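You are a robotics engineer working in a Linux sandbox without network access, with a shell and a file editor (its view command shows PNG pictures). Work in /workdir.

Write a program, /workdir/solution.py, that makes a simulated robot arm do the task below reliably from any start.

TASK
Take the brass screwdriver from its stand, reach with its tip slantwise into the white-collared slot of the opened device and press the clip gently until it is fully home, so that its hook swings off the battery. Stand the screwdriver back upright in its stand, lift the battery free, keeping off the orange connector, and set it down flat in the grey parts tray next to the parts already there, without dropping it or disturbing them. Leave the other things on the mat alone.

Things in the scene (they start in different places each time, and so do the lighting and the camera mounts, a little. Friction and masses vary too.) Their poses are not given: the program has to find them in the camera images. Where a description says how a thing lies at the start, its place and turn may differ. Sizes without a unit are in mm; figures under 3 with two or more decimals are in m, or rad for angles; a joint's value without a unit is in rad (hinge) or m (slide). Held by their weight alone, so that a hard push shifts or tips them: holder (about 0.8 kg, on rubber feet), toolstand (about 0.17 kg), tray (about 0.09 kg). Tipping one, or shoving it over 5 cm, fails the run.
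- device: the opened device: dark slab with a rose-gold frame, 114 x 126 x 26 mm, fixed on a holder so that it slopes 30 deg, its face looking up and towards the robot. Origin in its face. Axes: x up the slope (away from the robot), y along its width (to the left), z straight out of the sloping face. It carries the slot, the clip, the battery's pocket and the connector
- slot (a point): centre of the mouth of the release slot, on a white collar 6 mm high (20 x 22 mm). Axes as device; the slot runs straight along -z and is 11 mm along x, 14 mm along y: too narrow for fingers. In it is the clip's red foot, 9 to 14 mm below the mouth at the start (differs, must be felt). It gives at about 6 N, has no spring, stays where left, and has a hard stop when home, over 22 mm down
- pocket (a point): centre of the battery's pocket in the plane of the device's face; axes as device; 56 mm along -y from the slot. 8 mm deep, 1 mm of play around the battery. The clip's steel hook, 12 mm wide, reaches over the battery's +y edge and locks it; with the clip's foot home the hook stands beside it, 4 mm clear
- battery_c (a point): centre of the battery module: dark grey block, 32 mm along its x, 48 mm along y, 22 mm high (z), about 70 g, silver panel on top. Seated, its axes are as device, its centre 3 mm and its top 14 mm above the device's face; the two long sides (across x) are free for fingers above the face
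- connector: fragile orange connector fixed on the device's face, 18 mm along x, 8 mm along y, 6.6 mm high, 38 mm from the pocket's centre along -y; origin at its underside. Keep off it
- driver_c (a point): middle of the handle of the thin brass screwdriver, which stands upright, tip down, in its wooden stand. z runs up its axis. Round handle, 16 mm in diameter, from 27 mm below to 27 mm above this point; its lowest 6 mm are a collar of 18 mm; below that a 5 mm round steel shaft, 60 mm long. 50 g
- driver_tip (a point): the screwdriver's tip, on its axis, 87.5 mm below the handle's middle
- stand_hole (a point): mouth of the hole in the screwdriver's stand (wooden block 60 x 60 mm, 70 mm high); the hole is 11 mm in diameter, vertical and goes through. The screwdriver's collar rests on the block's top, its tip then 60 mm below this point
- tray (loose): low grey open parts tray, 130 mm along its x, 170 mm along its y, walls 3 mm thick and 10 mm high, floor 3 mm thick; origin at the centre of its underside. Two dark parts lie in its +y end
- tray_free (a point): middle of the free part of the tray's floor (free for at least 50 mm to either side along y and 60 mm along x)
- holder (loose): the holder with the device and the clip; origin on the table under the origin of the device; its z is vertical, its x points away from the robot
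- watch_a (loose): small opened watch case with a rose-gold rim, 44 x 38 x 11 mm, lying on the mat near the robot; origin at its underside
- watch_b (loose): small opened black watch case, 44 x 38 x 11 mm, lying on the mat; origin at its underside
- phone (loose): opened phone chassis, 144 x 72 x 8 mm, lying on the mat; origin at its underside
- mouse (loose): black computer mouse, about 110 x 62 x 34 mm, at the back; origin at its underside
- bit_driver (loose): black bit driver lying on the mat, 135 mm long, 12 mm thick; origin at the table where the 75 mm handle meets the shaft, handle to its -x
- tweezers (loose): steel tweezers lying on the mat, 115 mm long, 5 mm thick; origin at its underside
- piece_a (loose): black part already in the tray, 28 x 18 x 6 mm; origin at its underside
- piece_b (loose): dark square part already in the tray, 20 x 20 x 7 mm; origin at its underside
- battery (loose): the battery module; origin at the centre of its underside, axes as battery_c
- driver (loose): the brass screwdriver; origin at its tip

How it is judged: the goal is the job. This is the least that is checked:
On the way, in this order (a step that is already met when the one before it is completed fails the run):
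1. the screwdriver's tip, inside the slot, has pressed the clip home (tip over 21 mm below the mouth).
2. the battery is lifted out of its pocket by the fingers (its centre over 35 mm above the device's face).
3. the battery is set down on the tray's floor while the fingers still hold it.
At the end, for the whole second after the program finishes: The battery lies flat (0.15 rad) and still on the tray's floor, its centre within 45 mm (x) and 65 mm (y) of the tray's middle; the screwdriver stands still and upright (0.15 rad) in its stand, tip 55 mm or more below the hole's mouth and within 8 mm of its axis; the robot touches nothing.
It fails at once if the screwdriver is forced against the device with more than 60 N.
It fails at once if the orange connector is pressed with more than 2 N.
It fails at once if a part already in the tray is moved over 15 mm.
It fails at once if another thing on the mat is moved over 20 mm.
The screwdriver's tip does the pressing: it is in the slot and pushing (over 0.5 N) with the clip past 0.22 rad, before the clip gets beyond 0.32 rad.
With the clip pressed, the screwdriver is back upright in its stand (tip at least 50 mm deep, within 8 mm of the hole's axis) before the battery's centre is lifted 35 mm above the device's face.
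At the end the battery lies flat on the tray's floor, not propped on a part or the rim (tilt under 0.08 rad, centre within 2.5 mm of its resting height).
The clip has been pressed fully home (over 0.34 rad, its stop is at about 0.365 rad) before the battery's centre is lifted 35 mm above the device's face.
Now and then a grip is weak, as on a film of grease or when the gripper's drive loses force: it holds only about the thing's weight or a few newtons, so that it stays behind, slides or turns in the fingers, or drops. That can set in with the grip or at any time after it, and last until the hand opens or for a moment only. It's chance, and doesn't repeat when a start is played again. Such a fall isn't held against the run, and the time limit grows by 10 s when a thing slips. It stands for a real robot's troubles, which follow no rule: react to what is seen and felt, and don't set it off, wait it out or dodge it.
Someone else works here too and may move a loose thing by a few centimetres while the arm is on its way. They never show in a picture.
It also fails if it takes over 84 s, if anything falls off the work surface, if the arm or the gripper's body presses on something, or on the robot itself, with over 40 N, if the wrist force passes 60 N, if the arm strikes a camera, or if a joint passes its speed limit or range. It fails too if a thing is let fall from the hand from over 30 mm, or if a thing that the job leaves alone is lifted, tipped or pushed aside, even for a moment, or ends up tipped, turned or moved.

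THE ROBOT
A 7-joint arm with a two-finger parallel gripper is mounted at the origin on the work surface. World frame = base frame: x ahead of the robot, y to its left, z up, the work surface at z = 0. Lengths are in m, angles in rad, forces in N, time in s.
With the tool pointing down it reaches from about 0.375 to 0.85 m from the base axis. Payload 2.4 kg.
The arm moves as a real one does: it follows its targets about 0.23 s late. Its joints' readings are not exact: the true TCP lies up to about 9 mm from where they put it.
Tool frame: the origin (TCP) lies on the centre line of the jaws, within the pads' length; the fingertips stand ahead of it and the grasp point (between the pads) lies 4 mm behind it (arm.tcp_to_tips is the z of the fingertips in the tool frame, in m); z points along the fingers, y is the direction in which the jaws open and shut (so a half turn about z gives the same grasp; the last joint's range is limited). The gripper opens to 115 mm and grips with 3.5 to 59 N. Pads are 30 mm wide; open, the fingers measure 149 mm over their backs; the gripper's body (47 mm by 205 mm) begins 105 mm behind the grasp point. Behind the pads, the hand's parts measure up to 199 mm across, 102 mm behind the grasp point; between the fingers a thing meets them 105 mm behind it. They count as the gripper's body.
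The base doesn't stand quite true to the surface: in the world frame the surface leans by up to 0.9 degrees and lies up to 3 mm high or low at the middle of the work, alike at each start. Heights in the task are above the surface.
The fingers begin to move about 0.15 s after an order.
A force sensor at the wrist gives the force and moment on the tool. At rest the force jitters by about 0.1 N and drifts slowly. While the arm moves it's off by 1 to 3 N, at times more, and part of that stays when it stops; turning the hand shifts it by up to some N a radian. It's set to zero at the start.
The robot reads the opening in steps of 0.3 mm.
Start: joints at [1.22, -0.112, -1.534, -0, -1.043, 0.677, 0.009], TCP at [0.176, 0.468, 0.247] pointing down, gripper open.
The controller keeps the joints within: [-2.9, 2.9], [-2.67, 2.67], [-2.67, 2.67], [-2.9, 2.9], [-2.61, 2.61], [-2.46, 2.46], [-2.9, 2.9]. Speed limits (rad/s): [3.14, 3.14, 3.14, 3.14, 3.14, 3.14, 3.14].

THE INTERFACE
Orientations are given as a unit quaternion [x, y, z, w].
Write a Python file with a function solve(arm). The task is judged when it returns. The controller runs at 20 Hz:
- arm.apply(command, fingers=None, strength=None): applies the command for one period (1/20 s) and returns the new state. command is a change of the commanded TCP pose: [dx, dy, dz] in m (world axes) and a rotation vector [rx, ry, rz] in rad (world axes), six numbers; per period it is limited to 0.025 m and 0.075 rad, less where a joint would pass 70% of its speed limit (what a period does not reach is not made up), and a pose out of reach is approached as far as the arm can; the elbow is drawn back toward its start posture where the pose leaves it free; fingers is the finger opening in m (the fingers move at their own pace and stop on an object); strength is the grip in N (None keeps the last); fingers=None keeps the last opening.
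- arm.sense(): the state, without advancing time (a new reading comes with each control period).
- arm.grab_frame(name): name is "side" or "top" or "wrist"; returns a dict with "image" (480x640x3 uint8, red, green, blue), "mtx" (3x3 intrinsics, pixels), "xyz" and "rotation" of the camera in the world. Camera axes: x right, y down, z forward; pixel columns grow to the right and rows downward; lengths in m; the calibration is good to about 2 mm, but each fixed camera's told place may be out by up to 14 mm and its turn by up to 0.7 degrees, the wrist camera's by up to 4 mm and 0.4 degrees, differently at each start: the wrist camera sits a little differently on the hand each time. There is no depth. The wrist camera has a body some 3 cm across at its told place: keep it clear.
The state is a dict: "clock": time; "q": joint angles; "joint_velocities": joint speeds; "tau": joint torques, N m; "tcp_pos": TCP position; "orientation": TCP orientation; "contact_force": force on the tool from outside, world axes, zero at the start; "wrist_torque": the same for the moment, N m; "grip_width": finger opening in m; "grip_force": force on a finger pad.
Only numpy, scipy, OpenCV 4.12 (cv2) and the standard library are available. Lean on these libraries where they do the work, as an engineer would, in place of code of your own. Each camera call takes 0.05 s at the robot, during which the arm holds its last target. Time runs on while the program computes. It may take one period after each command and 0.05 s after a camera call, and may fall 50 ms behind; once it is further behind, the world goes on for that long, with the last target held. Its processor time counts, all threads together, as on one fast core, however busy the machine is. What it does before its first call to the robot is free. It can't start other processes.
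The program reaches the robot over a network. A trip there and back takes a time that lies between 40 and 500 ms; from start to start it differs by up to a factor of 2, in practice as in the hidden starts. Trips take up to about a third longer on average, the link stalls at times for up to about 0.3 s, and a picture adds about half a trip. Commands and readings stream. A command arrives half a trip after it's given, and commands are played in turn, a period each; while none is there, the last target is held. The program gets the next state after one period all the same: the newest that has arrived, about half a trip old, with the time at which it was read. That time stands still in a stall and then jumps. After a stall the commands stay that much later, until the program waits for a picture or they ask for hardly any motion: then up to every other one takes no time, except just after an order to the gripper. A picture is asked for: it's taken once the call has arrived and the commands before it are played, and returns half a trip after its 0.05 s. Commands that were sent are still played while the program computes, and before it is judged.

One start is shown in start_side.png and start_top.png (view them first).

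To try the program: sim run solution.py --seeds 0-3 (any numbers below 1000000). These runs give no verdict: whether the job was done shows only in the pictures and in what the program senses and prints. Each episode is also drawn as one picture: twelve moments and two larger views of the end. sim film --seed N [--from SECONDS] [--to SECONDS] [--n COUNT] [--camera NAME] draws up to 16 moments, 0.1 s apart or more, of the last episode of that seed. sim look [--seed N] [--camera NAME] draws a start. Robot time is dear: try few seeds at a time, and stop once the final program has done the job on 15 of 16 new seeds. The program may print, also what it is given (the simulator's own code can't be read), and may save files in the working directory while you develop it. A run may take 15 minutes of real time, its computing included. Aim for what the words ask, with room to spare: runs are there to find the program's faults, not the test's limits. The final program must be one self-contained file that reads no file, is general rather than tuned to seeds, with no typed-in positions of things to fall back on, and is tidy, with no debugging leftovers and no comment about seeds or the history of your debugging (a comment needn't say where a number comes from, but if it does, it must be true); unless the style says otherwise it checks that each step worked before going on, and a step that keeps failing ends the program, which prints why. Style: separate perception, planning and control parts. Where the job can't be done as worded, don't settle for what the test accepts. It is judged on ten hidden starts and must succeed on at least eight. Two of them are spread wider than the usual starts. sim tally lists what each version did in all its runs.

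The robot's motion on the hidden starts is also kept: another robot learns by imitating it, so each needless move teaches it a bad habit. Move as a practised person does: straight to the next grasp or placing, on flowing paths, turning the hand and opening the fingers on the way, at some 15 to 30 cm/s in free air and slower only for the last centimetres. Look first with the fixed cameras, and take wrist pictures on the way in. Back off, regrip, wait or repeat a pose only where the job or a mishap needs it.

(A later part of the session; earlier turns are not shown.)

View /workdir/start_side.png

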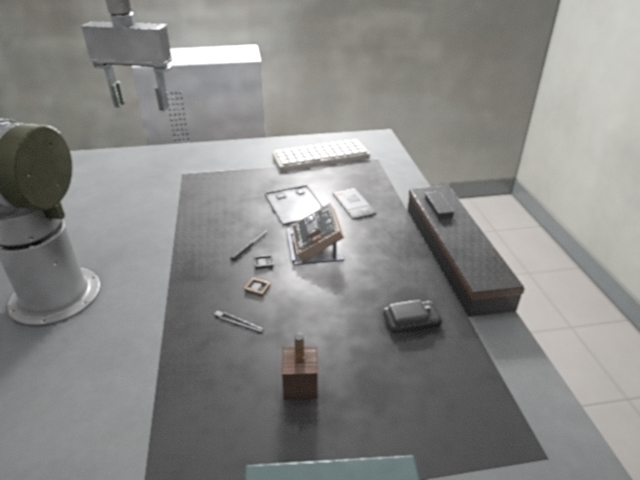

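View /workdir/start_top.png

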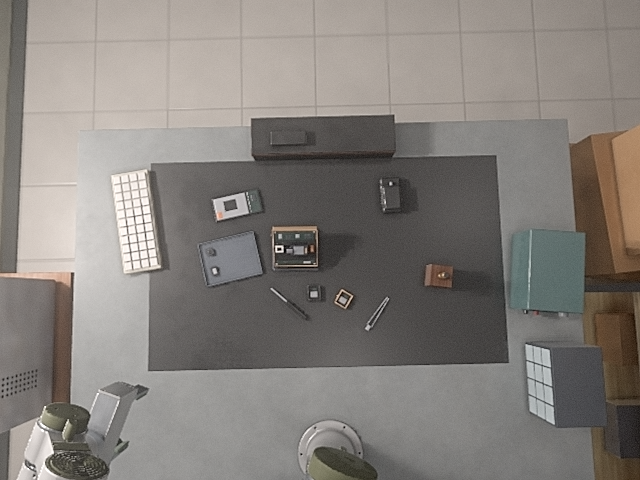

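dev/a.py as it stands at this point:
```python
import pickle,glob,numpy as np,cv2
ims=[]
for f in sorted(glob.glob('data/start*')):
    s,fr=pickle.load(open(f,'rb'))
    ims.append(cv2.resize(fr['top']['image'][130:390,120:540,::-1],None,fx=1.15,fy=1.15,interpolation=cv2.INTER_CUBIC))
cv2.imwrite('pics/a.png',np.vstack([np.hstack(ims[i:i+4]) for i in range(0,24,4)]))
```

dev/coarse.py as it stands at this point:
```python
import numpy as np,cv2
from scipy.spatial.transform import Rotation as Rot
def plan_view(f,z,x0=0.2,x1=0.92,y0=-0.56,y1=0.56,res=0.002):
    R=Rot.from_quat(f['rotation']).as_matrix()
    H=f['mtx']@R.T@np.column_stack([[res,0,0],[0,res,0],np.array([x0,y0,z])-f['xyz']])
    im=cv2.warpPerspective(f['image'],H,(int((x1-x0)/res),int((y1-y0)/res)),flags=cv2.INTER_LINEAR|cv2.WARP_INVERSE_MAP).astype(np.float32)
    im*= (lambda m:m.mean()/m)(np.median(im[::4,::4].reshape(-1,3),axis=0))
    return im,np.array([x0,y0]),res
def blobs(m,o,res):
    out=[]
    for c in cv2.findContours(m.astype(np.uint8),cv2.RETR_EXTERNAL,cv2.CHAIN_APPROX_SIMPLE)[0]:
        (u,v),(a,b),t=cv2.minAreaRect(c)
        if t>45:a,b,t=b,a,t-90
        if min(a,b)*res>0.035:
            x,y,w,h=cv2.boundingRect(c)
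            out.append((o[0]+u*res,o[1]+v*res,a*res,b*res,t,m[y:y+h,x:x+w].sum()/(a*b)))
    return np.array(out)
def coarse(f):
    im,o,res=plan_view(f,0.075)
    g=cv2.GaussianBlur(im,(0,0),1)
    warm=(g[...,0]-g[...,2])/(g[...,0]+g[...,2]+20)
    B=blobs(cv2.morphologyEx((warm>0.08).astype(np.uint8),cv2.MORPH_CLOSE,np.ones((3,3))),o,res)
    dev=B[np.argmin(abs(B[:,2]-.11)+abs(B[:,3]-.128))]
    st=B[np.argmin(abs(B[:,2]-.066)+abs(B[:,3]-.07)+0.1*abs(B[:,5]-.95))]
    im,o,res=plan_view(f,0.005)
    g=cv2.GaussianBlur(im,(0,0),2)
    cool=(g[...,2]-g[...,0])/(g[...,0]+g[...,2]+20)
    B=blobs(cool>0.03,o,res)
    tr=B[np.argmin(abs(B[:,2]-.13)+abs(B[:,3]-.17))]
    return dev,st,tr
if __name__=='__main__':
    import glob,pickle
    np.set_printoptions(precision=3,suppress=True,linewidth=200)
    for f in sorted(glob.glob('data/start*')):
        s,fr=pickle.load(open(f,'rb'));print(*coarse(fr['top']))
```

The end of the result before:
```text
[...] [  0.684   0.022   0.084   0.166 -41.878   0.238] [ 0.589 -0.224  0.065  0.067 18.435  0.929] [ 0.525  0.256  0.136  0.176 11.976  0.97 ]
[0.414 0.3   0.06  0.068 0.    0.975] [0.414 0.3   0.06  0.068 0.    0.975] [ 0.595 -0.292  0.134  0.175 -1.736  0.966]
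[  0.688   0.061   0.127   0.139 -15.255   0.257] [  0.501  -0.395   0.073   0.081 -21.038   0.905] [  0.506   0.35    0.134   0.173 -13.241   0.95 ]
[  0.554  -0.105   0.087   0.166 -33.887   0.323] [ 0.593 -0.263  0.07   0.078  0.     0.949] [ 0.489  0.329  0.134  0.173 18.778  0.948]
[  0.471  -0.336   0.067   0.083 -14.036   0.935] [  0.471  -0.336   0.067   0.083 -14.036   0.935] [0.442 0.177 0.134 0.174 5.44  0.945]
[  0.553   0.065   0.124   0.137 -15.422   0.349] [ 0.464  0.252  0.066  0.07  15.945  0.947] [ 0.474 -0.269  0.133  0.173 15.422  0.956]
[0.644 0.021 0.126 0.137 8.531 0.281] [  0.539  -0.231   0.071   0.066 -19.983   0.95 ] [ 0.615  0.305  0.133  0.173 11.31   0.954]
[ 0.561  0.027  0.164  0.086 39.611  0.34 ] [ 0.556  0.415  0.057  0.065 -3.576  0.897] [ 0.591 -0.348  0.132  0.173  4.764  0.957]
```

```bash
cd /workdir; python3 - <<'E'
s=open('dev/coarse.py').read()
s=s.replace("    dev=B[np.argmin(abs(B[:,2]-.11)+abs(B[:,3]-.128))]\n","""    best=[]
    for yaw in range(-30,31,5):
        T=np.zeros((95,95),np.float32)
        cv2.polylines(T,[np.int32(cv2.boxPoints(((47,47),(.106/res,.122/res),yaw))*16)],True,1,3,8,4)
        m=cv2.matchTemplate(np.clip(warm,0,.12),T,cv2.TM_CCOEFF_NORMED)
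        _,v,_,l=cv2.minMaxLoc(m); best.append((v,*(o+(np.array(l)+47)*res),yaw))
    dev=np.array(max(best))[[1,2,3,0]]
""")
open('dev/coarse.py','w').write(s)
E
python3 dev/coarse.py | cut -c1-36
cat > dev/motion.py <<'E'
DT=0.05
TURN_ARM=0.25
ACCEL=0.7
def trajectory(p0,R0,legs):
    pts=[np.r_[p0,0,0,0]]+[np.r_[l[0],(l[1]*R0.inv()).as_rotvec()*TURN_ARM] for l in legs]
    path=[pts[0]];cap=[legs[0][2]]
    def line(b,v):
        a=path[-1];n=int(np.ceil(np.linalg.norm(b-a)/0.001))
        for u in np.linspace(0,1,n+2)[1:]: path.append(a+(b-a)*u);cap.append(v)
    for i,l in enumerate(legs):
        line(pts[i+1],l[2])
    path=np.array(path);v=np.array(cap,float);ds=np.linalg.norm(np.diff(path,axis=0),axis=1)
    v[0]=v[-1]=0
    for i in range(1,len(v)): v[i]=min(v[i],np.sqrt(v[i-1]**2+2*ACCEL*ds[i-1]))
    for i in range(len(v)-2,-1,-1): v[i]=min(v[i],np.sqrt(v[i+1]**2+2*ACCEL*ds[i]))
    t=np.r_[0,np.cumsum(2*ds/(v[1:]+v[:-1]+1e-9))]
    ts=np.linspace(0,t[-1],int(np.ceil(t[-1]/DT))+1)[1:]
    X=np.column_stack([np.interp(ts,t,c) for c in path.T])
    return [(x[:3],Rot.from_rotvec(x[3:]/TURN_ARM)*R0) for x in X]
import pickle
def solve(arm):
    s=arm.sense();top=arm.grab_frame('top');k=int(abs(top['xyz'].sum())*1e7)%10**6
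    dev,st,tr=coarse(top)
    cur=[s['tcp_pos'].copy(),Rot.from_quat(s['orientation'])];log=[];pics=[]
    def step(p,R,fing=None):
        s=arm.apply(np.r_[p-cur[0],(R*cur[1].inv()).as_rotvec()],fing);cur[:]=p,R;log.append((p,R.as_quat(),s))
    def go(p,R,fing=None):
        for a,b in trajectory(*cur,[(np.array(p),R,0.28)]): step(a,b,fing)
    def pic(n):
        f=arm.grab_frame('wrist');pics.append((n+'0',f,arm.sense(),len(log)))
        for i in range(10): step(*cur)
        f=arm.grab_frame('wrist');pics.append((n+'1',f,arm.sense(),len(log)))
    Y=Rot.from_euler('z',dev[2],degrees=True)
    D=Y*Rot.from_euler('y',-30,degrees=True)
    G=Rot.from_matrix([[0,-1,0],[-1,0,0],[0,0,-1]])
    go([st[0],st[1],0.175],Y*G,0.07);pic('stand')
    o=np.array([dev[0],dev[1],0.085])
    go([st[0],st[1],0.24],Y*G)
    go(o+D.apply([0,0.04,0.14]),D*G,0.008);pic('slot')
    go(o+D.apply([0,-0.015,0.075]),D*G,0.06);pic('bat')
    go(o+D.apply([0,-0.015,0.12]),D*G,0.032)
    go([tr[0],tr[1]-0.025,0.09],Rot.from_euler('z',tr[4],degrees=True)*G);pic('tray')
    pickle.dump((log,pics,top),open(f'/workdir/data/tour_{k}.pkl','wb'))
E
(sed '/^if __name/,$d' dev/coarse.py; cat dev/motion.py) > dev/tour.py; sim run dev/tour.py --seeds 0-3
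```

```text
[  0.574   0.13  -10.      0.588] [ 
[  0.708  -0.104 -15.      0.575] [ 
[  0.628  -0.038 -10.      0.613] [ 
[  0.566   0.038 -15.      0.615] [ 
[ 0.552 -0.036  0.     0.608] [ 0.62
[  0.634  -0.042 -10.      0.605] [ 
[ 0.59  -0.03   5.     0.617] [  0.4
[ 0.682 -0.026 10.     0.616] [  0.5
[  0.63    0.072 -15.      0.609] [0
[ 0.602  0.    -5.     0.602] [0.424
[ 0.636 -0.078 10.     0.616] [  0.4
[ 0.636  0.032 -5.     0.625] [0.496
[0.8  0.33 0.   1.  ] [ 0.557  0.235
[  0.514   0.036 -15.      0.592] [0
[ 0.63   0.082 -5.     0.609] [  0.5
[  0.7    -0.058 -10.      0.604] [0
[ 0.65   0.05  -5.     0.612] [ 0.58
[ 0.67   0.122 15.     0.574] [0.414
[  0.514   0.32  -15.      1.   ] [ 
[ 0.518 -0.086  0.     0.593] [ 0.59
[  0.546  -0.046 -15.      0.619] [ 
[  0.55    0.066 -15.      0.59 ] [ 
[ 0.64   0.02  10.     0.602] [  0.5
[  0.534   0.056 -15.      0.599] [ 
seed 0: ran (15.85 s)
  peaks (forces smoothed over 0.04 s; joint_speed as a share of its limit): {'wrist_N': 1.68, 'joint_speed': 0.28}
seed 1: ran (12.27 s)
  peaks (forces smoothed over 0.04 s; joint_speed as a share of its limit): {'wrist_N': 1.24, 'joint_speed': 0.31}
seed 2: ran (14.12 s)
  peaks (forces smoothed over 0.04 s; joint_speed as a share of its limit): {'wrist_N': 1.45, 'joint_speed': 0.32}
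seed 3: ran (14.27 s)
  peaks (forces smoothed over 0.04 s; joint_speed as a share of its limit): {'wrist_N': 1.41, 'joint_speed': 0.38}
seed 0 drawn, picture: /workdir/pics/film_28_0.png
seed 1 drawn, picture: /workdir/pics/film_28_1.png
seed 2 drawn, picture: /workdir/pics/film_28_2.png
seed 3 drawn, picture: /workdir/pics/film_28_3.png
4 run
```

```bash
cd /workdir; cat > dev/a.py <<'E'
import pickle,glob,numpy as np,cv2
from scipy.spatial.transform import Rotation as R
np.set_printoptions(precision=2,suppress=True,linewidth=200)
rows=[]
for f in sorted(glob.glob('data/tour*')):
    log,pics,top=pickle.load(open(f,'rb'));print(f)
    rows.append(np.hstack([p[1]['image'][...,::-1] for p in pics if p[0][-1]=='1']))
    if len(rows)==1: first=np.hstack([p[1]['image'][...,::-1] for p in pics if p[0][-1]=='0'])
    for n,fr,s,i in pics:
        Rt=R.from_quat(s['orientation'])
        print(n,s['clock'],(s['tcp_pos']-log[i-1][0])*1e3,(Rt*R.from_quat(log[i-1][1]).inv()).as_rotvec(degrees=True),s['q'],s['contact_force'],Rt.inv().apply(fr['xyz']-s['tcp_pos'])*1e3,(Rt.inv()*R.from_quat(fr['rotation'])).as_rotvec(degrees=True))
cv2.imwrite('pics/a.png',np.vstack([first]+rows[:3]))
E
python3 dev/a.py
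```

View /workdir/pics/a.png

```text
data/tour_114529.pkl
stand0 3.975 [-6.9  11.87  2.88] [ 0.32  0.16 -0.19] [-0.6   0.09 -1.48  0.   -0.93  0.65 -1.91] [ 0.2  -0.14 -0.37] [ -89.48   26.38 -184.69] [-11.73  11.75 -89.29]
stand1 4.725 [0.62 1.78 3.14] [ 0.47 -0.12  0.  ] [-0.62  0.12 -1.44  0.01 -0.92  0.66 -1.92] [0.61 0.05 0.59] [ -80.73   20.4  -183.69] [-11.7   11.69 -89.37]
slot0 7.3583 [-1.54 -6.51  7.3 ] [0.99 0.76 0.15] [ 0.24 -0.73 -2.16 -0.23 -1.05  0.21 -1.05] [-0.37  1.21  0.25] [ -70.46   14.47 -183.76] [-12.49  11.06 -89.44]
slot1 8.1083 [0.34 1.44 3.32] [ 0.43 -0.1   0.2 ] [ 0.29 -0.73 -2.17 -0.27 -1.05  0.19 -1.  ] [ 0.32 -0.26  0.52] [ -80.46   20.18 -184.03] [-11.68  11.69 -89.33]
bat0 9.0583 [-2.17  7.53  7.15] [0.27 0.15 0.24] [ 0.08 -0.67 -2.24 -0.18 -0.99  0.1  -1.19] [ 0.17 -1.21  0.02] [ -88.58   20.04 -192.69] [-11.64  11.71 -89.43]
bat1 9.8 [0.74 1.76 3.2 ] [ 0.41 -0.12  0.25] [ 0.05 -0.67 -2.25 -0.17 -0.98  0.09 -1.21] [-0.17 -0.36  0.27] [ -80.7    20.32 -183.72] [-11.69  11.69 -89.37]
tray0 12.0167 [ 1.07 -5.62  3.85] [ 0.2  -0.69 -0.62] [ 0.33 -0.15 -1.87 -0.   -0.98  0.44 -1.33] [-0.    0.13 -0.61] [ -72.15   22.09 -187.8 ] [-10.83  12.9  -88.2 ]
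tray1 12.7583 [0.71 1.56 3.16] [ 0.48  0.04 -0.01] [ 0.33 -0.13 -1.85  0.01 -0.97  0.45 -1.33] [ 0.16 -0.6   0.1 ] [ -80.56   20.33 -183.72] [-11.69  11.7  -89.36]
data/tour_62986.pkl
stand0 3.85 [-7.48  8.55  1.61] [ 0.35  0.34 -0.37] [-0.41  0.3  -1.26  0.   -0.85  0.74 -1.97] [-0.56 -1.11 -0.89] [ -91.77   26.33 -184.76] [-11.79  11.72 -89.05]
stand1 4.5917 [0.61 1.75 3.13] [0.48 0.01 0.  ] [-0.41  0.32 -1.23  0.01 -0.84  0.75 -1.98] [-0.51 -0.3  -0.08] [ -80.77   20.38 -183.7 ] [-11.7   11.69 -89.37]
slot0 6.925 [ 4.84 -5.27 11.99] [0.5  0.62 0.13] [-0.23 -0.87 -2.2   0.13 -1.14  0.18 -1.81] [-0.39  0.49 -0.57] [ -71.23   10.24 -182.91] [-12.86  10.78 -89.51]
slot1 7.6667 [0.69 1.68 3.18] [0.43 0.01 0.24] [-0.21 -0.9  -2.24  0.12 -1.15  0.14 -1.79] [-0.18 -0.45 -0.43] [ -80.57   20.25 -183.72] [-11.7   11.68 -89.36]
bat0 8.6 [-4.3   8.25  7.46] [0.41 0.29 0.28] [-0.38 -0.74 -2.26  0.21 -1.03  0.11 -1.99] [ 0.42 -0.26 -0.65] [ -88.05   19.95 -192.32] [-11.67  11.75 -89.43]
bat1 9.3333 [0.6  1.74 2.85] [0.42 0.01 0.24] [-0.4  -0.72 -2.26  0.22 -1.02  0.11 -2.02] [-0.43 -0.07 -0.41] [ -80.72   20.31 -183.79] [-11.7   11.68 -89.38]
tray0 12.1833 [ -0.11 -10.39   3.21] [ 0.47 -0.38 -0.55] [ 0.55  0.14 -1.59  0.   -0.87  0.53 -1.34] [-0.43 -0.23 -0.17] [ -71.31   25.98 -186.52] [-11.19  12.32 -88.79]
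tray1 12.9167 [0.68 1.54 3.18] [ 0.46  0.15 -0.01] [ 0.56  0.17 -1.56  0.01 -0.86  0.55 -1.34] [-0.13 -0.08 -0.68] [ -80.51   20.36 -183.74] [-11.7   11.69 -89.36]
data/tour_643536.pkl
stand0 4.225 [-6.58 10.39  1.71] [ 0.41  0.24 -0.17] [-0.66  0.26 -1.3   0.   -0.87  0.72 -1.96] [ 0.3  -1.41 -0.03] [ -91.25   27.79 -184.84] [-11.75  11.76 -89.28]
stand1 5.0083 [0.62 1.75 3.11] [ 0.47 -0.12  0.  ] [-0.66  0.29 -1.27  0.01 -0.85  0.73 -1.97] [-0.4   0.07 -0.35] [ -80.71   20.37 -183.7 ] [-11.7   11.69 -89.37]
slot0 9.2167 [-0.38 -8.26  4.5 ] [0.79 0.43 0.13] [ 1.07 -0.12 -1.75 -0.5  -0.9   0.49 -0.17] [-0.7  -0.25 -0.92] [ -67.62   14.8  -182.86] [-12.2   11.14 -89.38]
slot1 10.0 [0.67 1.83 3.26] [ 0.41 -0.1   0.22] [ 1.09 -0.09 -1.73 -0.52 -0.9   0.49 -0.16] [-0.23 -0.48 -0.09] [ -80.43   20.28 -183.6 ] [-11.71  11.69 -89.36]
bat0 11.0 [-2.28  6.27  7.92] [0.13 0.05 0.12] [ 1.01 -0.15 -1.89 -0.52 -0.9   0.37 -0.18] [ 0.08 -0.85 -1.25] [ -88.95   20.52 -192.71] [-11.63  11.64 -89.4 ]
bat1 11.7833 [0.82 2.12 3.24] [ 0.45 -0.13  0.26] [ 0.99 -0.16 -1.91 -0.52 -0.9   0.36 -0.19] [-0.28  0.05 -0.31] [ -80.57   20.36 -183.64] [-11.72  11.7  -89.37]
tray0 13.6917 [-3.88 -0.32  6.15] [-0.36 -1.36 -0.04] [ 0.6   0.21 -1.52 -0.02 -0.85  0.56 -0.74] [ 0.31  0.3  -0.58] [ -79.98   31.28 -190.32] [-10.08  13.52 -88.95]
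tray1 14.4833 [0.62 1.68 3.19] [ 0.47 -0.11  0.  ] [ 0.58  0.23 -1.49  0.01 -0.84  0.57 -0.77] [-0.57  0.17  0.06] [ -80.66   20.47 -183.75] [-11.69  11.69 -89.38]
data/tour_656809.pkl
stand0 2.0417 [-6.45  3.28  5.34] [ 0.09  0.08 -1.17] [ 0.65 -0.07 -1.63  0.   -1.    0.59 -1.17] [0.21 0.41 0.06] [ -88.88   25.19 -185.98] [-11.8   11.55 -88.16]
stand1 2.775 [0.59 1.65 3.13] [0.46 0.13 0.  ] [ 0.63 -0.06 -1.62  0.01 -0.99  0.59 -1.2 ] [-0.14  0.75 -0.23] [ -80.68   20.41 -183.68] [-11.71  11.69 -89.37]
slot0 5.05 [-7.8   5.49  4.37] [-0.04  1.48  0.15] [ 0.24 -0.36 -1.92  0.02 -0.87  0.21 -1.59] [-0.73 -0.13 -0.13] [ -88.36   20.64 -187.91] [-12.72  10.68 -89.54]
slot1 5.775 [0.61 1.78 3.11] [0.4  0.12 0.25] [ 0.22 -0.36 -1.94  0.03 -0.85  0.19 -1.62] [-0.31  0.48  0.41] [ -80.71   20.36 -183.69] [-11.71  11.67 -89.38]
bat0 6.6917 [-8.2   5.83  3.92] [0.35 0.66 0.15] [ 0.11 -0.23 -1.94  0.11 -0.77  0.15 -1.77] [-0.92 -1.02  0.12] [ -87.45   19.86 -191.78] [-11.64  11.78 -89.39]
bat1 7.3917 [0.68 1.82 3.24] [0.41 0.1  0.25] [ 0.09 -0.21 -1.93  0.12 -0.76  0.15 -1.79] [-0.01  0.08  0.19] [ -80.71   20.32 -183.72] [-11.7   11.68 -89.37]
tray0 10.1833 [-0.26 11.99  1.7 ] [ 0.86 -0.54  0.2 ] [-0.48  0.42 -1.28  0.02 -0.77  0.66 -2.03] [0.54 0.21 0.83] [ -90.86   22.74 -186.31] [-10.95  12.27 -89.69]
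tray1 10.9167 [0.89 1.77 3.23] [ 0.48 -0.03  0.  ] [-0.49  0.44 -1.26  0.01 -0.77  0.68 -2.03] [0.69 0.55 0.07] [ -80.81   20.36 -183.71] [-11.69  11.69 -89.37]
```

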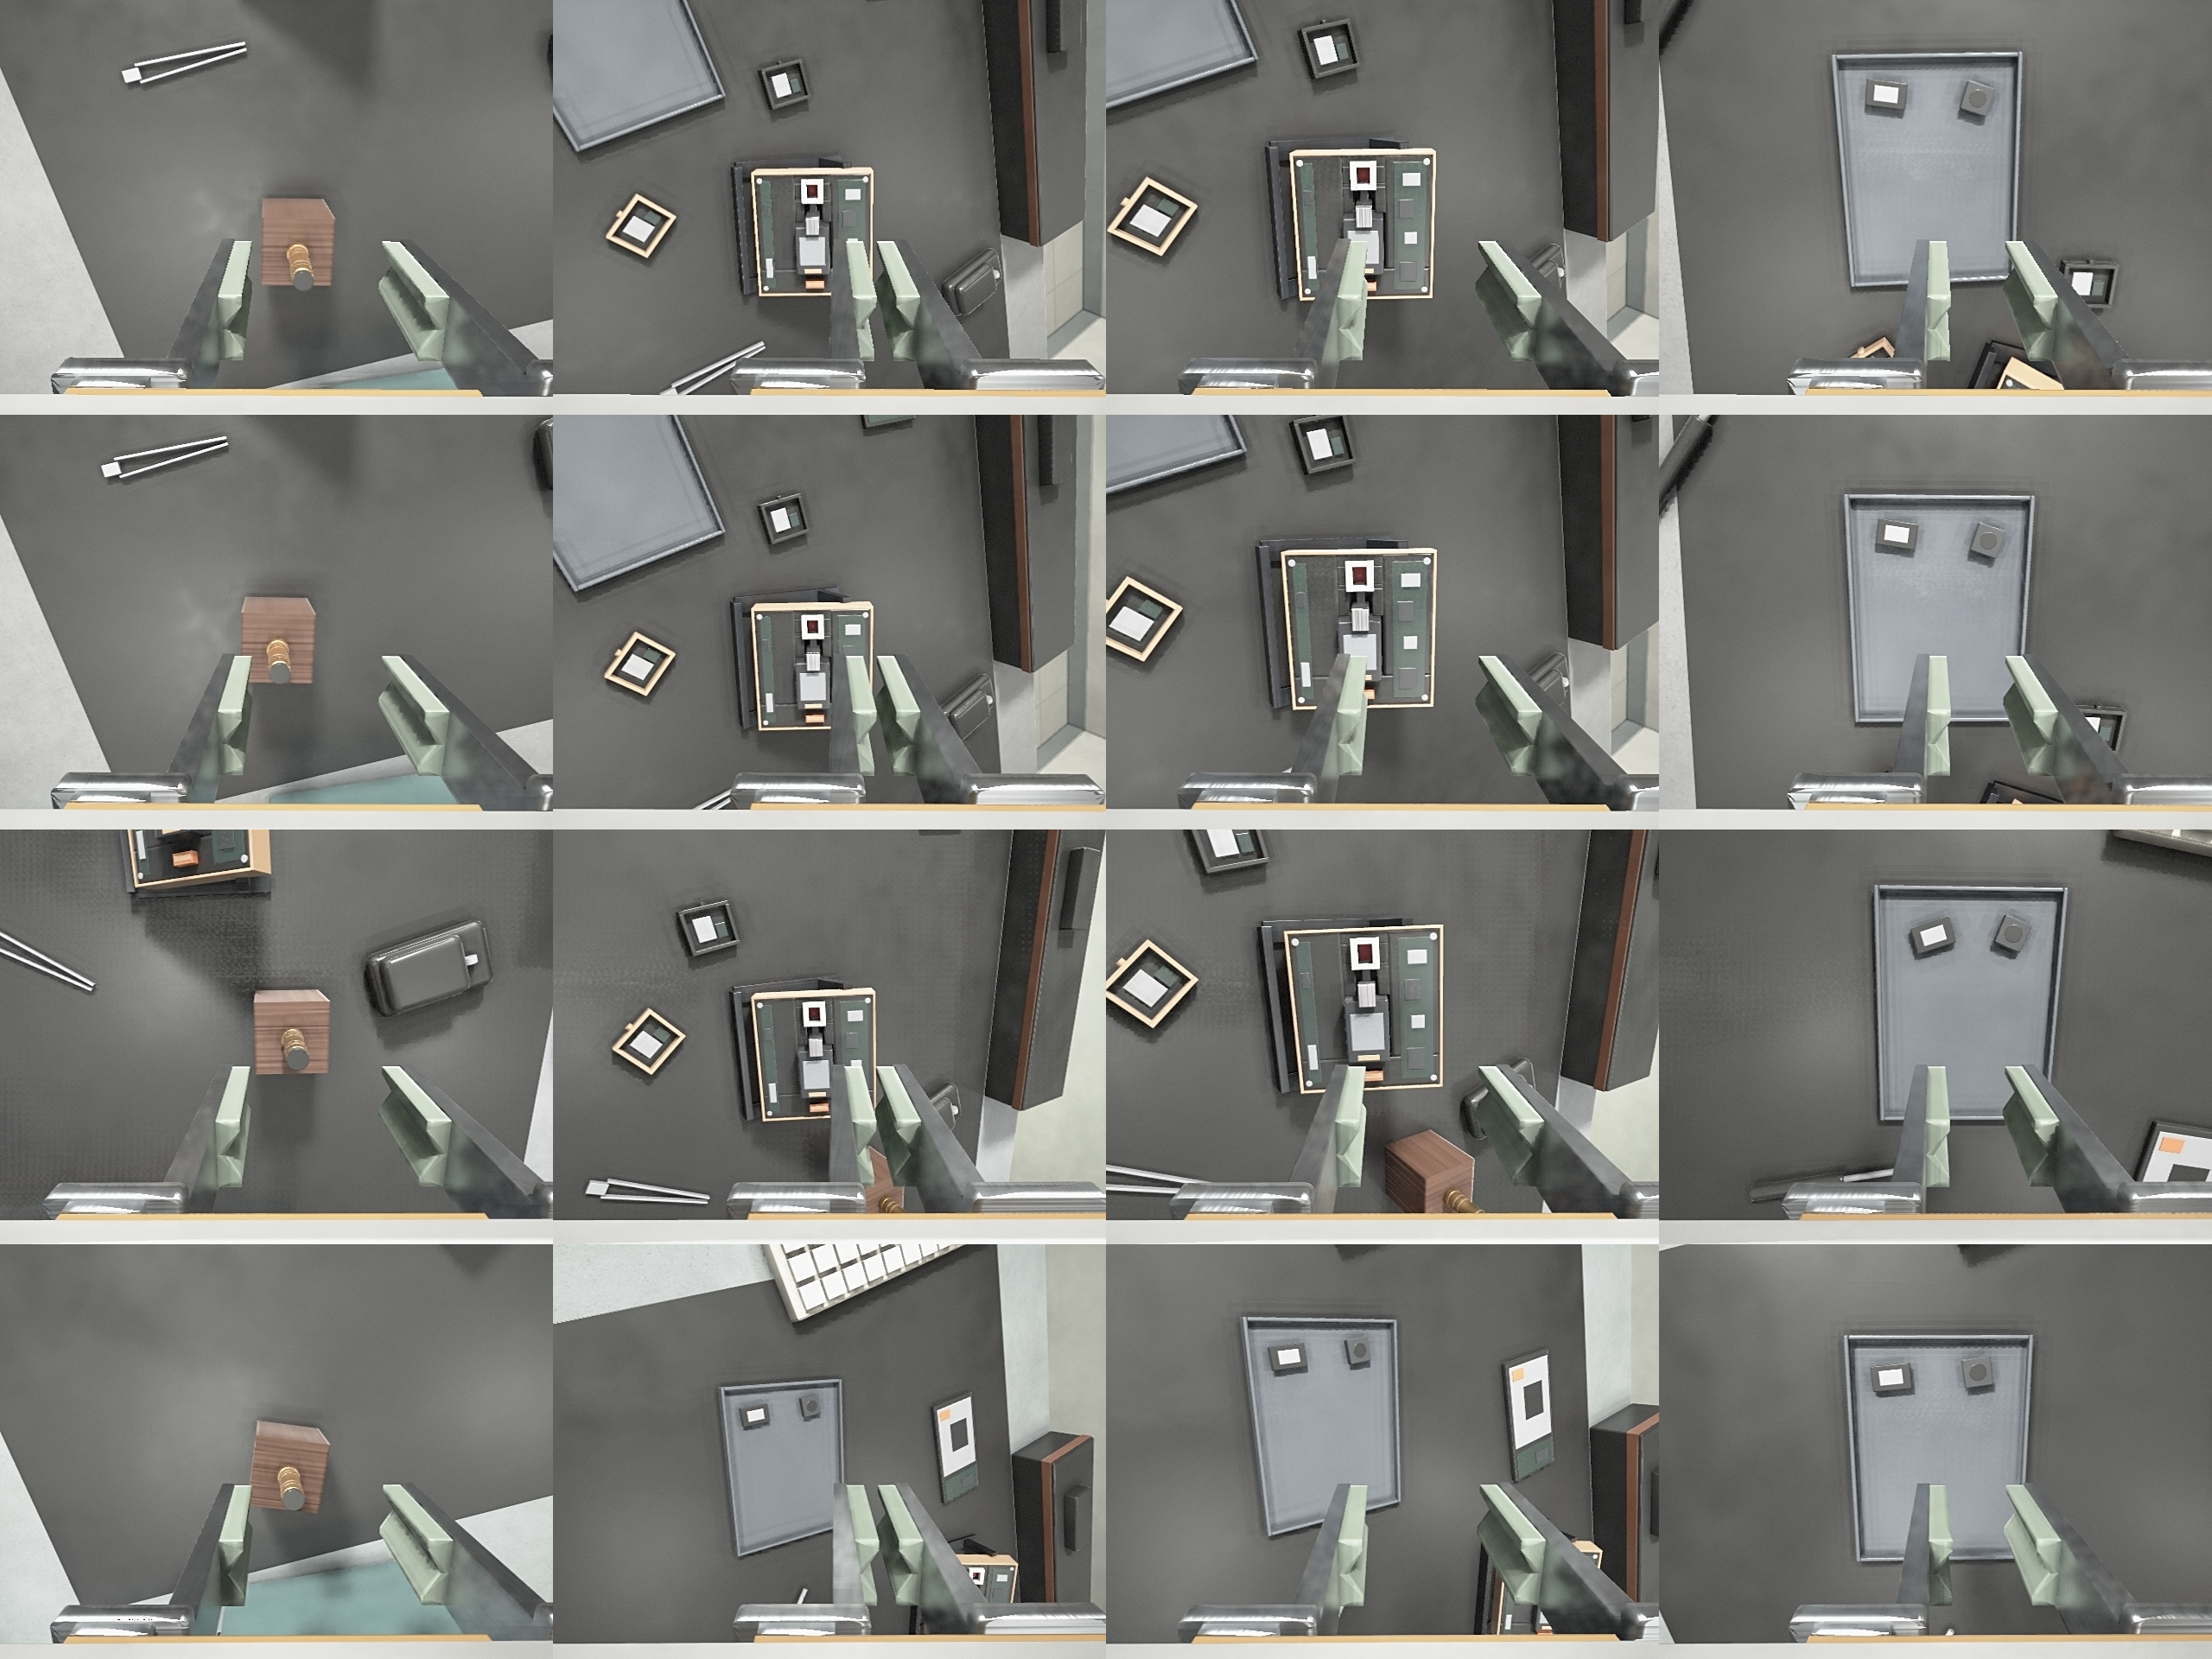

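```bash
cd /workdir; cat > dev/a.py <<'E'
import pickle,glob,numpy as np,cv2
log,pics,top=pickle.load(open('data/tour_62986.pkl','rb'))
P={p[0]:p[1] for p in pics}
a=cv2.resize(P['bat1']['image'][90:330,170:410,::-1],None,fx=4.5,fy=4.5,interpolation=cv2.INTER_CUBIC)
b=cv2.resize(P['stand1']['image'][170:305,280:395,::-1],None,fx=8,fy=8,interpolation=cv2.INTER_CUBIC)
cv2.imwrite('pics/a.png',np.hstack([a,b]))
cv2.imwrite('pics/b.png',cv2.resize(P['stand1']['image'][255:480,190:600,::-1],None,fx=4.5,fy=4.5,interpolation=cv2.INTER_CUBIC))
E
python3 dev/a.py
```

View /workdir/pics/a.png

View /workdir/pics/b.png

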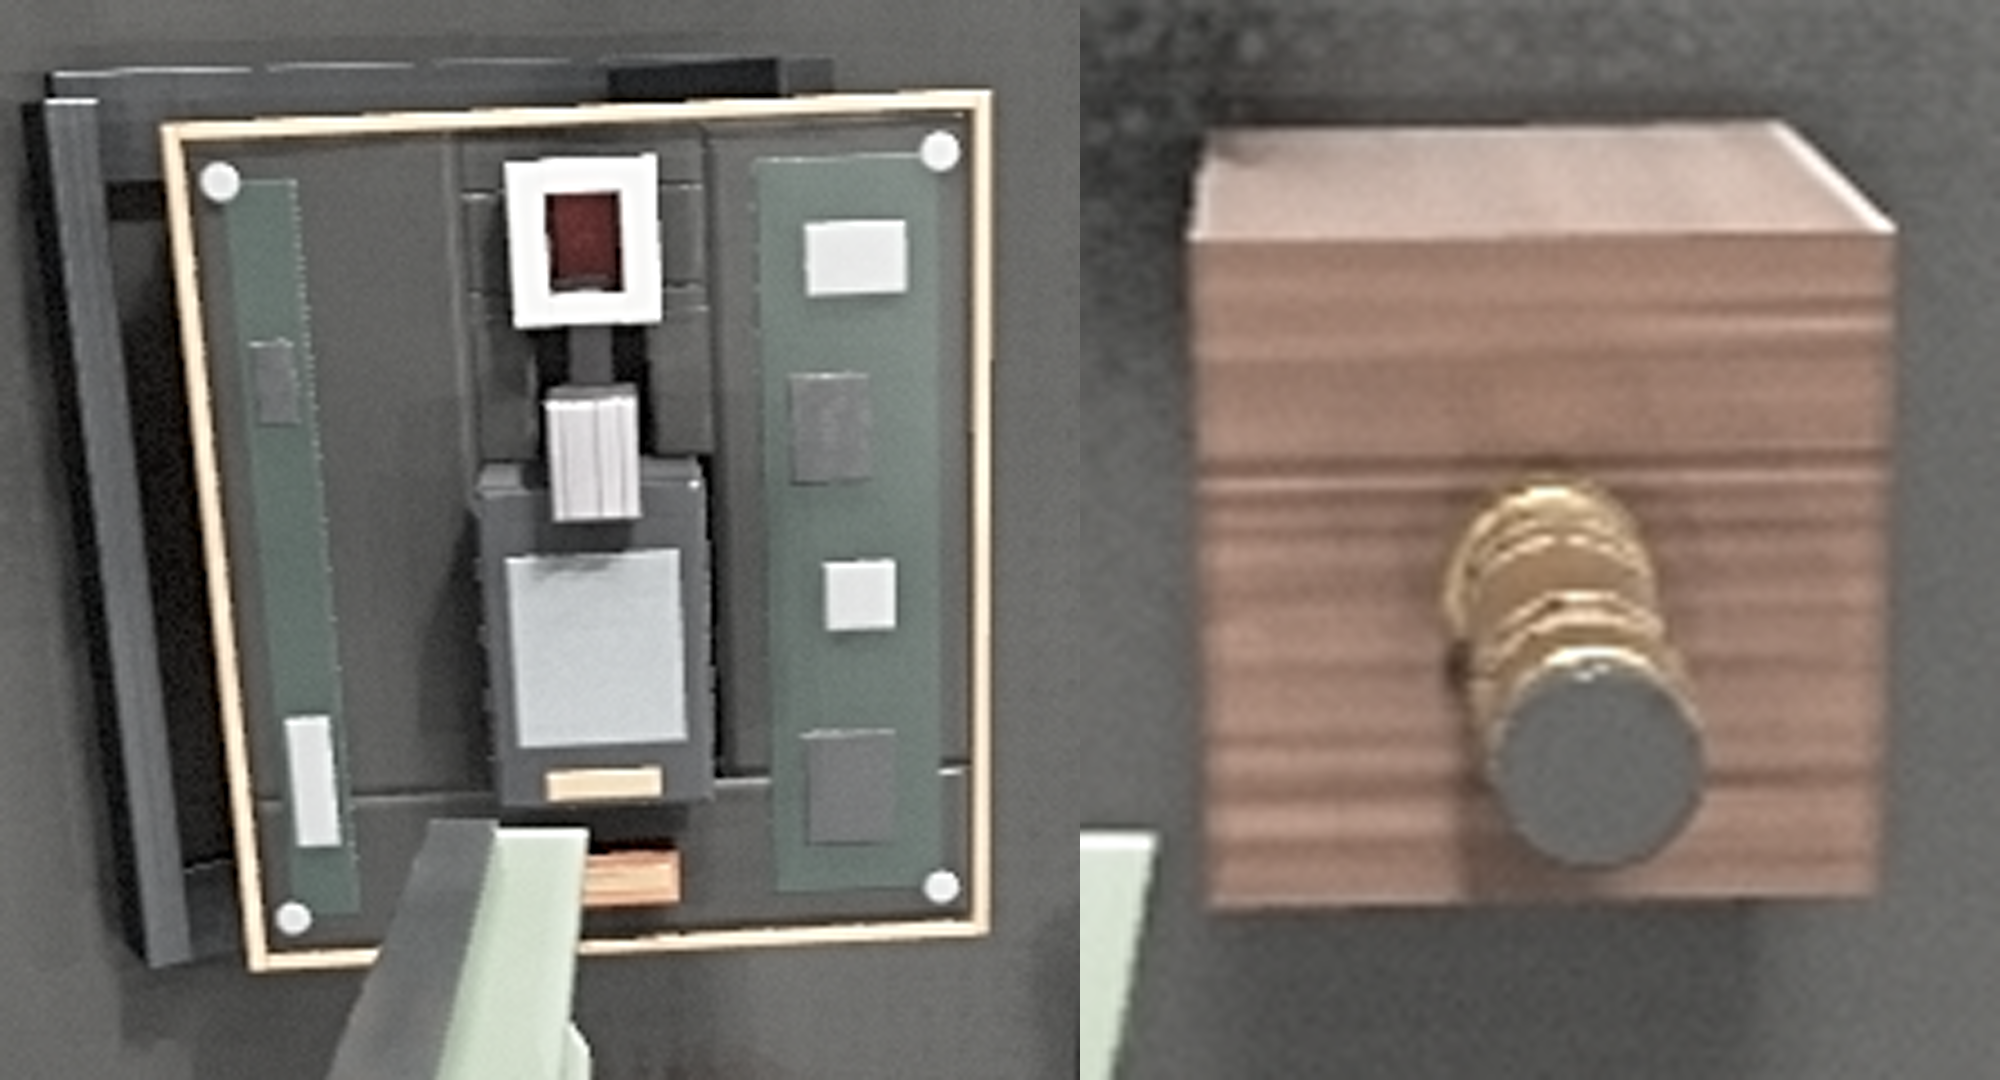

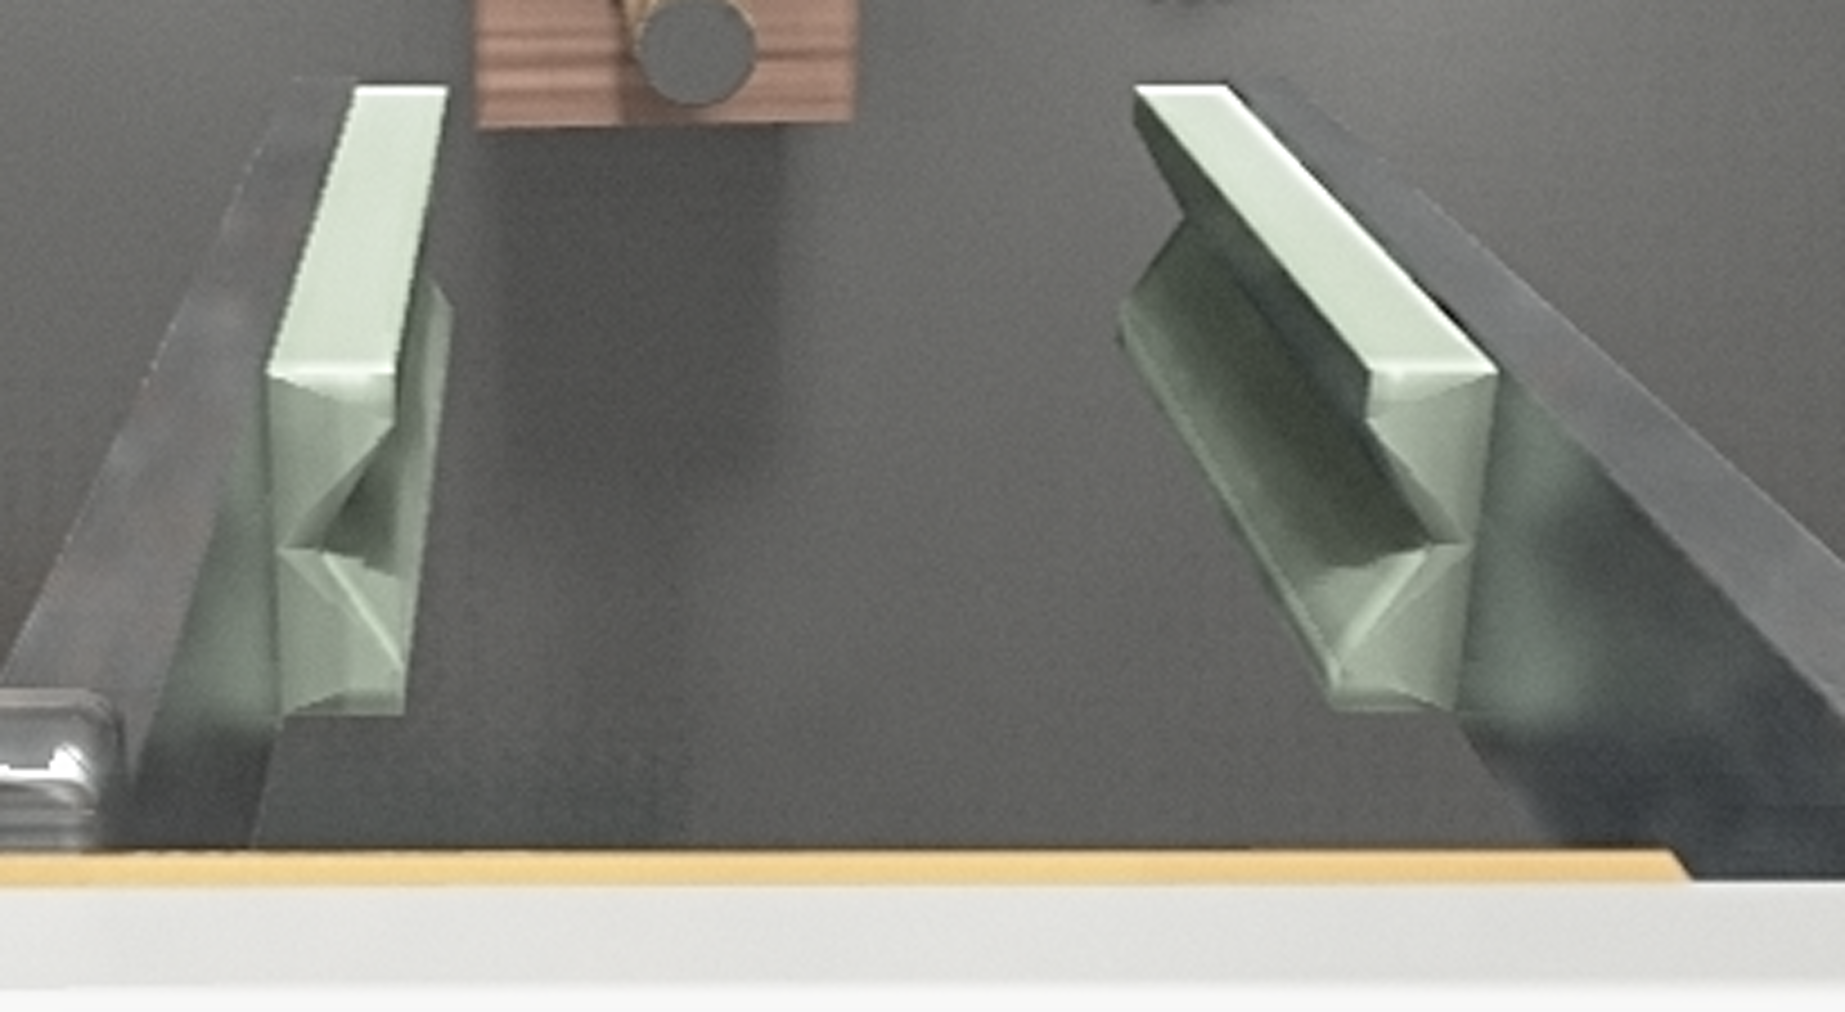

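```bash
cd /workdir; cat > dev/a.py <<'E'
import pickle,glob,numpy as np,cv2
from scipy.spatial.transform import Rotation as Rot
np.set_printoptions(precision=2,suppress=True,linewidth=200)
log,pics,top=pickle.load(open('data/tour_62986.pkl','rb'))
P={p[0]:p for p in pics};f=P['bat1'][1];K=f['mtx']
px=lambda a:(np.array(a,float)+.5)/4.5-.5+[170,90]
ok,r,t=cv2.solvePnP(np.array([[-57,63,0],[57,63,0],[57,-63,0],[-57,-63,0.]]),px([[162,124],[991,90],[988,932],[250,971]]),K,None,flags=cv2.SOLVEPNP_IPPE)
R=Rot.from_rotvec(r.ravel());t=t.ravel();C=Rot.from_quat(f['rotation'])
print(C.apply(t)+f['xyz']*1e3,(C*R).as_euler('ZYX',degrees=True))
def back(uv,z):
    d=R.inv().apply(np.c_[px(uv),np.ones(len(uv))]@np.linalg.inv(K).T);o=-R.inv().apply(t)
    return (o+d*((z-o[2])/d[:,2])[:,None])[:,:2].ravel()
for n,uv,z in [('outer',[[162,124],[991,90],[988,932],[250,971]],0),('inner',[[182,141],[974,109],[974,920],[266,955]],0),('screw',[[220,182],[939,150],[941,886],[293,917]],0),('collar',[[504,162],[657,155],[662,322],[515,328]],5),('slot',[[546,194],[620,191],[624,290],[551,293]],5),('chip',[[805,223],[907,292],[825,562],[895,629],[285,718],[340,845]],0),('bat',[[481,487],[703,478],[712,797],[502,805]],13),('panel',[[505,559],[679,549],[687,740],[519,747]],13),('label',[[546,772],[663,795]],13),('hook',[[546,401],[639,517]],17),('conn',[[680,850],[680,903]],6)]: print(n,back(uv,z))
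n,f,s,_=P['stand1'];T=Rot.from_quat(s['orientation']);o=T.inv().apply(f['xyz']-s['tcp_pos'])*1e3;C=T.inv()*Rot.from_quat(f['rotation'])
uv=(np.array([[356,87],[447,87],[393,373],[269,373],[1135,87],[1226,86],[1497,372],[1370,372]])+.5)/4.5-.5+[190,255]
d=C.apply(np.c_[uv,np.ones(len(uv))]@np.linalg.inv(K).T);print(s['grip_width'],o+d*((-15-o[0])/d[:,0])[:,None])
s,fr=pickle.load(open(glob.glob('data/start*')[0],'rb'));f=fr['wrist'];T=Rot.from_quat(s['orientation'])
np.set_printoptions(precision=5)
print(T.inv().apply(f['xyz']-s['tcp_pos']),(T.inv()*Rot.from_quat(f['rotation'])).as_quat(),(T.inv()*Rot.from_quat(f['rotation'])).as_rotvec())
for i in list(range(0,24))+list(range(P['stand0'][3]-12,P['stand1'][3])): print(log[i][2]['clock'],log[i][0],log[i][2]['tcp_pos'],log[i][2]['grip_width'],log[i][2]['contact_force'].round(2))
E
python3 dev/a.py
```

```text
[505.69 -74.94  49.83] [  2.54 -27.68   1.18]
outer [-56.72  63.    56.72  63.02  57.3  -63.02 -57.3  -63.  ]
inner [-54.27  60.67  54.38  60.59  55.09 -60.86 -54.59 -60.46]
screw [-49.69  55.05  49.53  55.32  49.92 -54.86 -49.88 -54.38]
collar [-10.48  56.32  10.24  56.4   10.03  33.97 -10.35  34.03]
slot [-5.05 51.88  5.02 51.86  4.96 38.57 -5.11 38.59]
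chip [ 30.72  46.2   44.99  36.07  32.74  -2.54  43.01 -13.26 -48.1  -22.42 -41.73 -43.  ]
bat [-16.02  13.52  14.57  13.34  14.3  -33.51 -16.06 -33.1 ]
panel [-13.36   3.22  10.89   3.48  10.99 -24.62 -13.08 -24.41]
label [ -9.45 -28.4    7.22 -32.82]
hook [-6.33 25.57  5.44  9.14]
conn [  9.59 -44.27   9.27 -52.84]
0.06993999999999999 [[-15.    42.73   5.02]
 [-15.    33.62   4.99]
 [-15.    33.53 -56.05]
 [-15.    42.27 -56.03]
 [-15.   -35.17   4.74]
 [-15.   -44.35   5.01]
 [-15.   -44.23 -56.09]
 [-15.   -35.3  -56.07]]
[-0.08065  0.02032 -0.18372] [ 0.0917  -0.09158  0.70064 -0.70164] [-0.20414  0.20387 -1.55973]
0.2 [0.17581 0.46551 0.24335] [0.17538 0.46632 0.24347] 0.11543999999999999 [-0.11 -0.12  0.12]
0.2583 [0.17707 0.46332 0.24315] [0.17537 0.46634 0.24348] 0.11543999999999999 [-0.18  0.07 -0.  ]
0.2917 [0.17919 0.45962 0.2428 ] [0.17537 0.46633 0.24347] 0.11543999999999999 [-0.15 -0.05 -0.  ]
0.3583 [0.18217 0.45442 0.24231] [0.17538 0.46634 0.24348] 0.11543999999999999 [-0.12 -0.08 -0.03]
0.4083 [0.186   0.44773 0.24168] [0.17537 0.46633 0.24348] 0.11543999999999999 [-0.11  0.01 -0.01]
0.4583 [0.19068 0.43956 0.24092] [0.17537 0.46635 0.2435 ] 0.11335999999999999 [-0.28 -0.15 -0.26]
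0.5 [0.19621 0.42989 0.24001] [0.17551 0.46612 0.24392] 0.10945999999999999 [-1.32 -0.58 -0.57]
0.5583 [0.20259 0.41875 0.23896] [0.17755 0.46538 0.24569] 0.10296 [-0.72  0.63  0.82]
0.6083 [0.20944 0.40678 0.23784] [0.18003 0.46329 0.24671] 0.09698 [-0.88  1.65  1.14]
0.6583 [0.2163  0.39482 0.23672] [0.18259 0.45833 0.24643] 0.09073999999999999 [-0.77  1.34  0.2 ]
0.7083 [0.22315 0.38285 0.2356 ] [0.18595 0.45152 0.24555] 0.08449999999999999 [-0.47  0.9  -0.83]
0.75 [0.23    0.37089 0.23447] [0.1895  0.44512 0.24486] 0.0793 [-0.48  0.54 -0.13]
0.8083 [0.23685 0.35892 0.23335] [0.19542 0.43527 0.24417] 0.07306 [-0.31  1.34 -2.35]
0.8417 [0.24371 0.34695 0.23223] [0.19925 0.42904 0.24381] 0.0715 [-0.49  2.81 -1.92]
0.9 [0.25056 0.33499 0.23111] [0.20616 0.41751 0.24314] 0.07046 [ 0.36  1.77 -1.51]
0.9583 [0.25741 0.32302 0.22998] [0.2133  0.40549 0.24225] 0.0702 [-0.44  0.64 -0.71]
1.0 [0.26426 0.31106 0.22886] [0.21873 0.39637 0.24153] 0.06993999999999999 [-0.36  0.82 -1.02]
1.0583 [0.27111 0.29909 0.22774] [0.22641 0.38327 0.24046] 0.06993999999999999 [ 0.16  1.12 -2.16]
1.1 [0.27797 0.28713 0.22661] [0.23201 0.37371 0.23966] 0.06993999999999999 [ 0.65  0.44 -1.5 ]
1.1417 [0.28482 0.27516 0.22549] [0.23771 0.36403 0.23886] 0.06993999999999999 [-0.08  0.34 -1.64]
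1.2083 [0.29167 0.26319 0.22437] [0.24684 0.34837 0.23749] 0.06993999999999999 [ 0.05 -0.39 -1.26]
1.25 [0.29852 0.25123 0.22325] [0.25258 0.33849 0.23662] 0.06993999999999999 [-0.78 -0.67  0.47]
1.3083 [0.30538 0.23926 0.22212] [0.26063 0.32462 0.23537] 0.06993999999999999 [ 0.5  -0.35 -0.2 ]
1.3583 [0.31223 0.2273  0.221  ] [0.26754 0.3127  0.2343 ] 0.06993999999999999 [-0.64 -1.57  1.33]
3.05 [ 0.54521 -0.17954  0.18283] [ 0.4951  -0.09332  0.19473] 0.06993999999999999 [-0.88 -1.53 -0.58]
3.1 [ 0.55206 -0.1915   0.18171] [ 0.50183 -0.10524  0.19356] 0.06993999999999999 [-3.03 -0.34 -1.09]
3.15 [ 0.55891 -0.20347  0.18059] [ 0.50858 -0.11717  0.19237] 0.06993999999999999 [-1.56  0.76 -0.55]
3.2 [ 0.56576 -0.21543  0.17946] [ 0.51534 -0.12909  0.19119] 0.06993999999999999 [-0.55 -0.68 -0.76]
3.2583 [ 0.57214 -0.22658  0.17842] [ 0.52323 -0.143    0.18979] 0.06993999999999999 [ 0.93 -0.05 -0.57]
3.3 [ 0.57768 -0.23624  0.17751] [ 0.52887 -0.15294  0.18879] 0.06993999999999999 [ 0.54 -0.61 -0.72]
3.3417 [ 0.58236 -0.24442  0.17674] [ 0.5345  -0.16287  0.18777] 0.06993999999999999 [-0.7  -1.36 -1.3 ]
3.3833 [ 0.58619 -0.25111  0.17612] [ 0.54015 -0.17281  0.18676] 0.06993999999999999 [-1.44 -1.29 -0.82]
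3.45 [ 0.58917 -0.25631  0.17563] [ 0.54918 -0.18871  0.1851 ] 0.06993999999999999 [-1.63  0.42 -0.75]
3.5083 [ 0.59129 -0.26001  0.17528] [ 0.55684 -0.20234  0.18356] 0.06993999999999999 [-0.6   0.25  1.  ]
3.5583 [ 0.59254 -0.2622   0.17507] [ 0.5629  -0.21338  0.18218] 0.06993999999999999 [-0.95  0.33  0.1 ]
3.6083 [ 0.593 -0.263  0.175] [ 0.56839 -0.22349  0.18081] 0.06993999999999999 [-0.29 -0.32 -0.28]
3.8917 [ 0.593 -0.263  0.175] [ 0.58738 -0.25637  0.17672] 0.06993999999999999 [-0.05 -0.35 -0.72]
3.9333 [ 0.593 -0.263  0.175] [ 0.58899 -0.25768  0.17711] 0.06993999999999999 [ 0.47  0.05 -0.03]
3.9917 [ 0.593 -0.263  0.175] [ 0.59069 -0.25893  0.17776] 0.06993999999999999 [ 0.39 -0.41 -0.2 ]
4.05 [ 0.593 -0.263  0.175] [ 0.59179 -0.25973  0.17823] 0.06993999999999999 [-0.24 -0.45 -0.16]
4.0917 [ 0.593 -0.263  0.175] [ 0.59231 -0.26006  0.1784 ] 0.06993999999999999 [-0.43 -0.13  0.1 ]
4.1417 [ 0.593 -0.263  0.175] [ 0.59274 -0.26031  0.17847] 0.06993999999999999 [-0.12 -0.34 -0.5 ]
4.1917 [ 0.593 -0.263  0.175] [ 0.593   -0.2605   0.17845] 0.06993999999999999 [-0.09  0.03 -0.53]
4.2333 [ 0.593 -0.263  0.175] [ 0.59317 -0.26063  0.17841] 0.06993999999999999 [-0.08 -0.07 -0.34]
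4.2833 [ 0.593 -0.263  0.175] [ 0.5933  -0.26078  0.17835] 0.06993999999999999 [-0.21 -0.05 -0.26]
4.35 [ 0.593 -0.263  0.175] [ 0.59344 -0.26093  0.17829] 0.06993999999999999 [-0.55 -0.33 -0.48]
```

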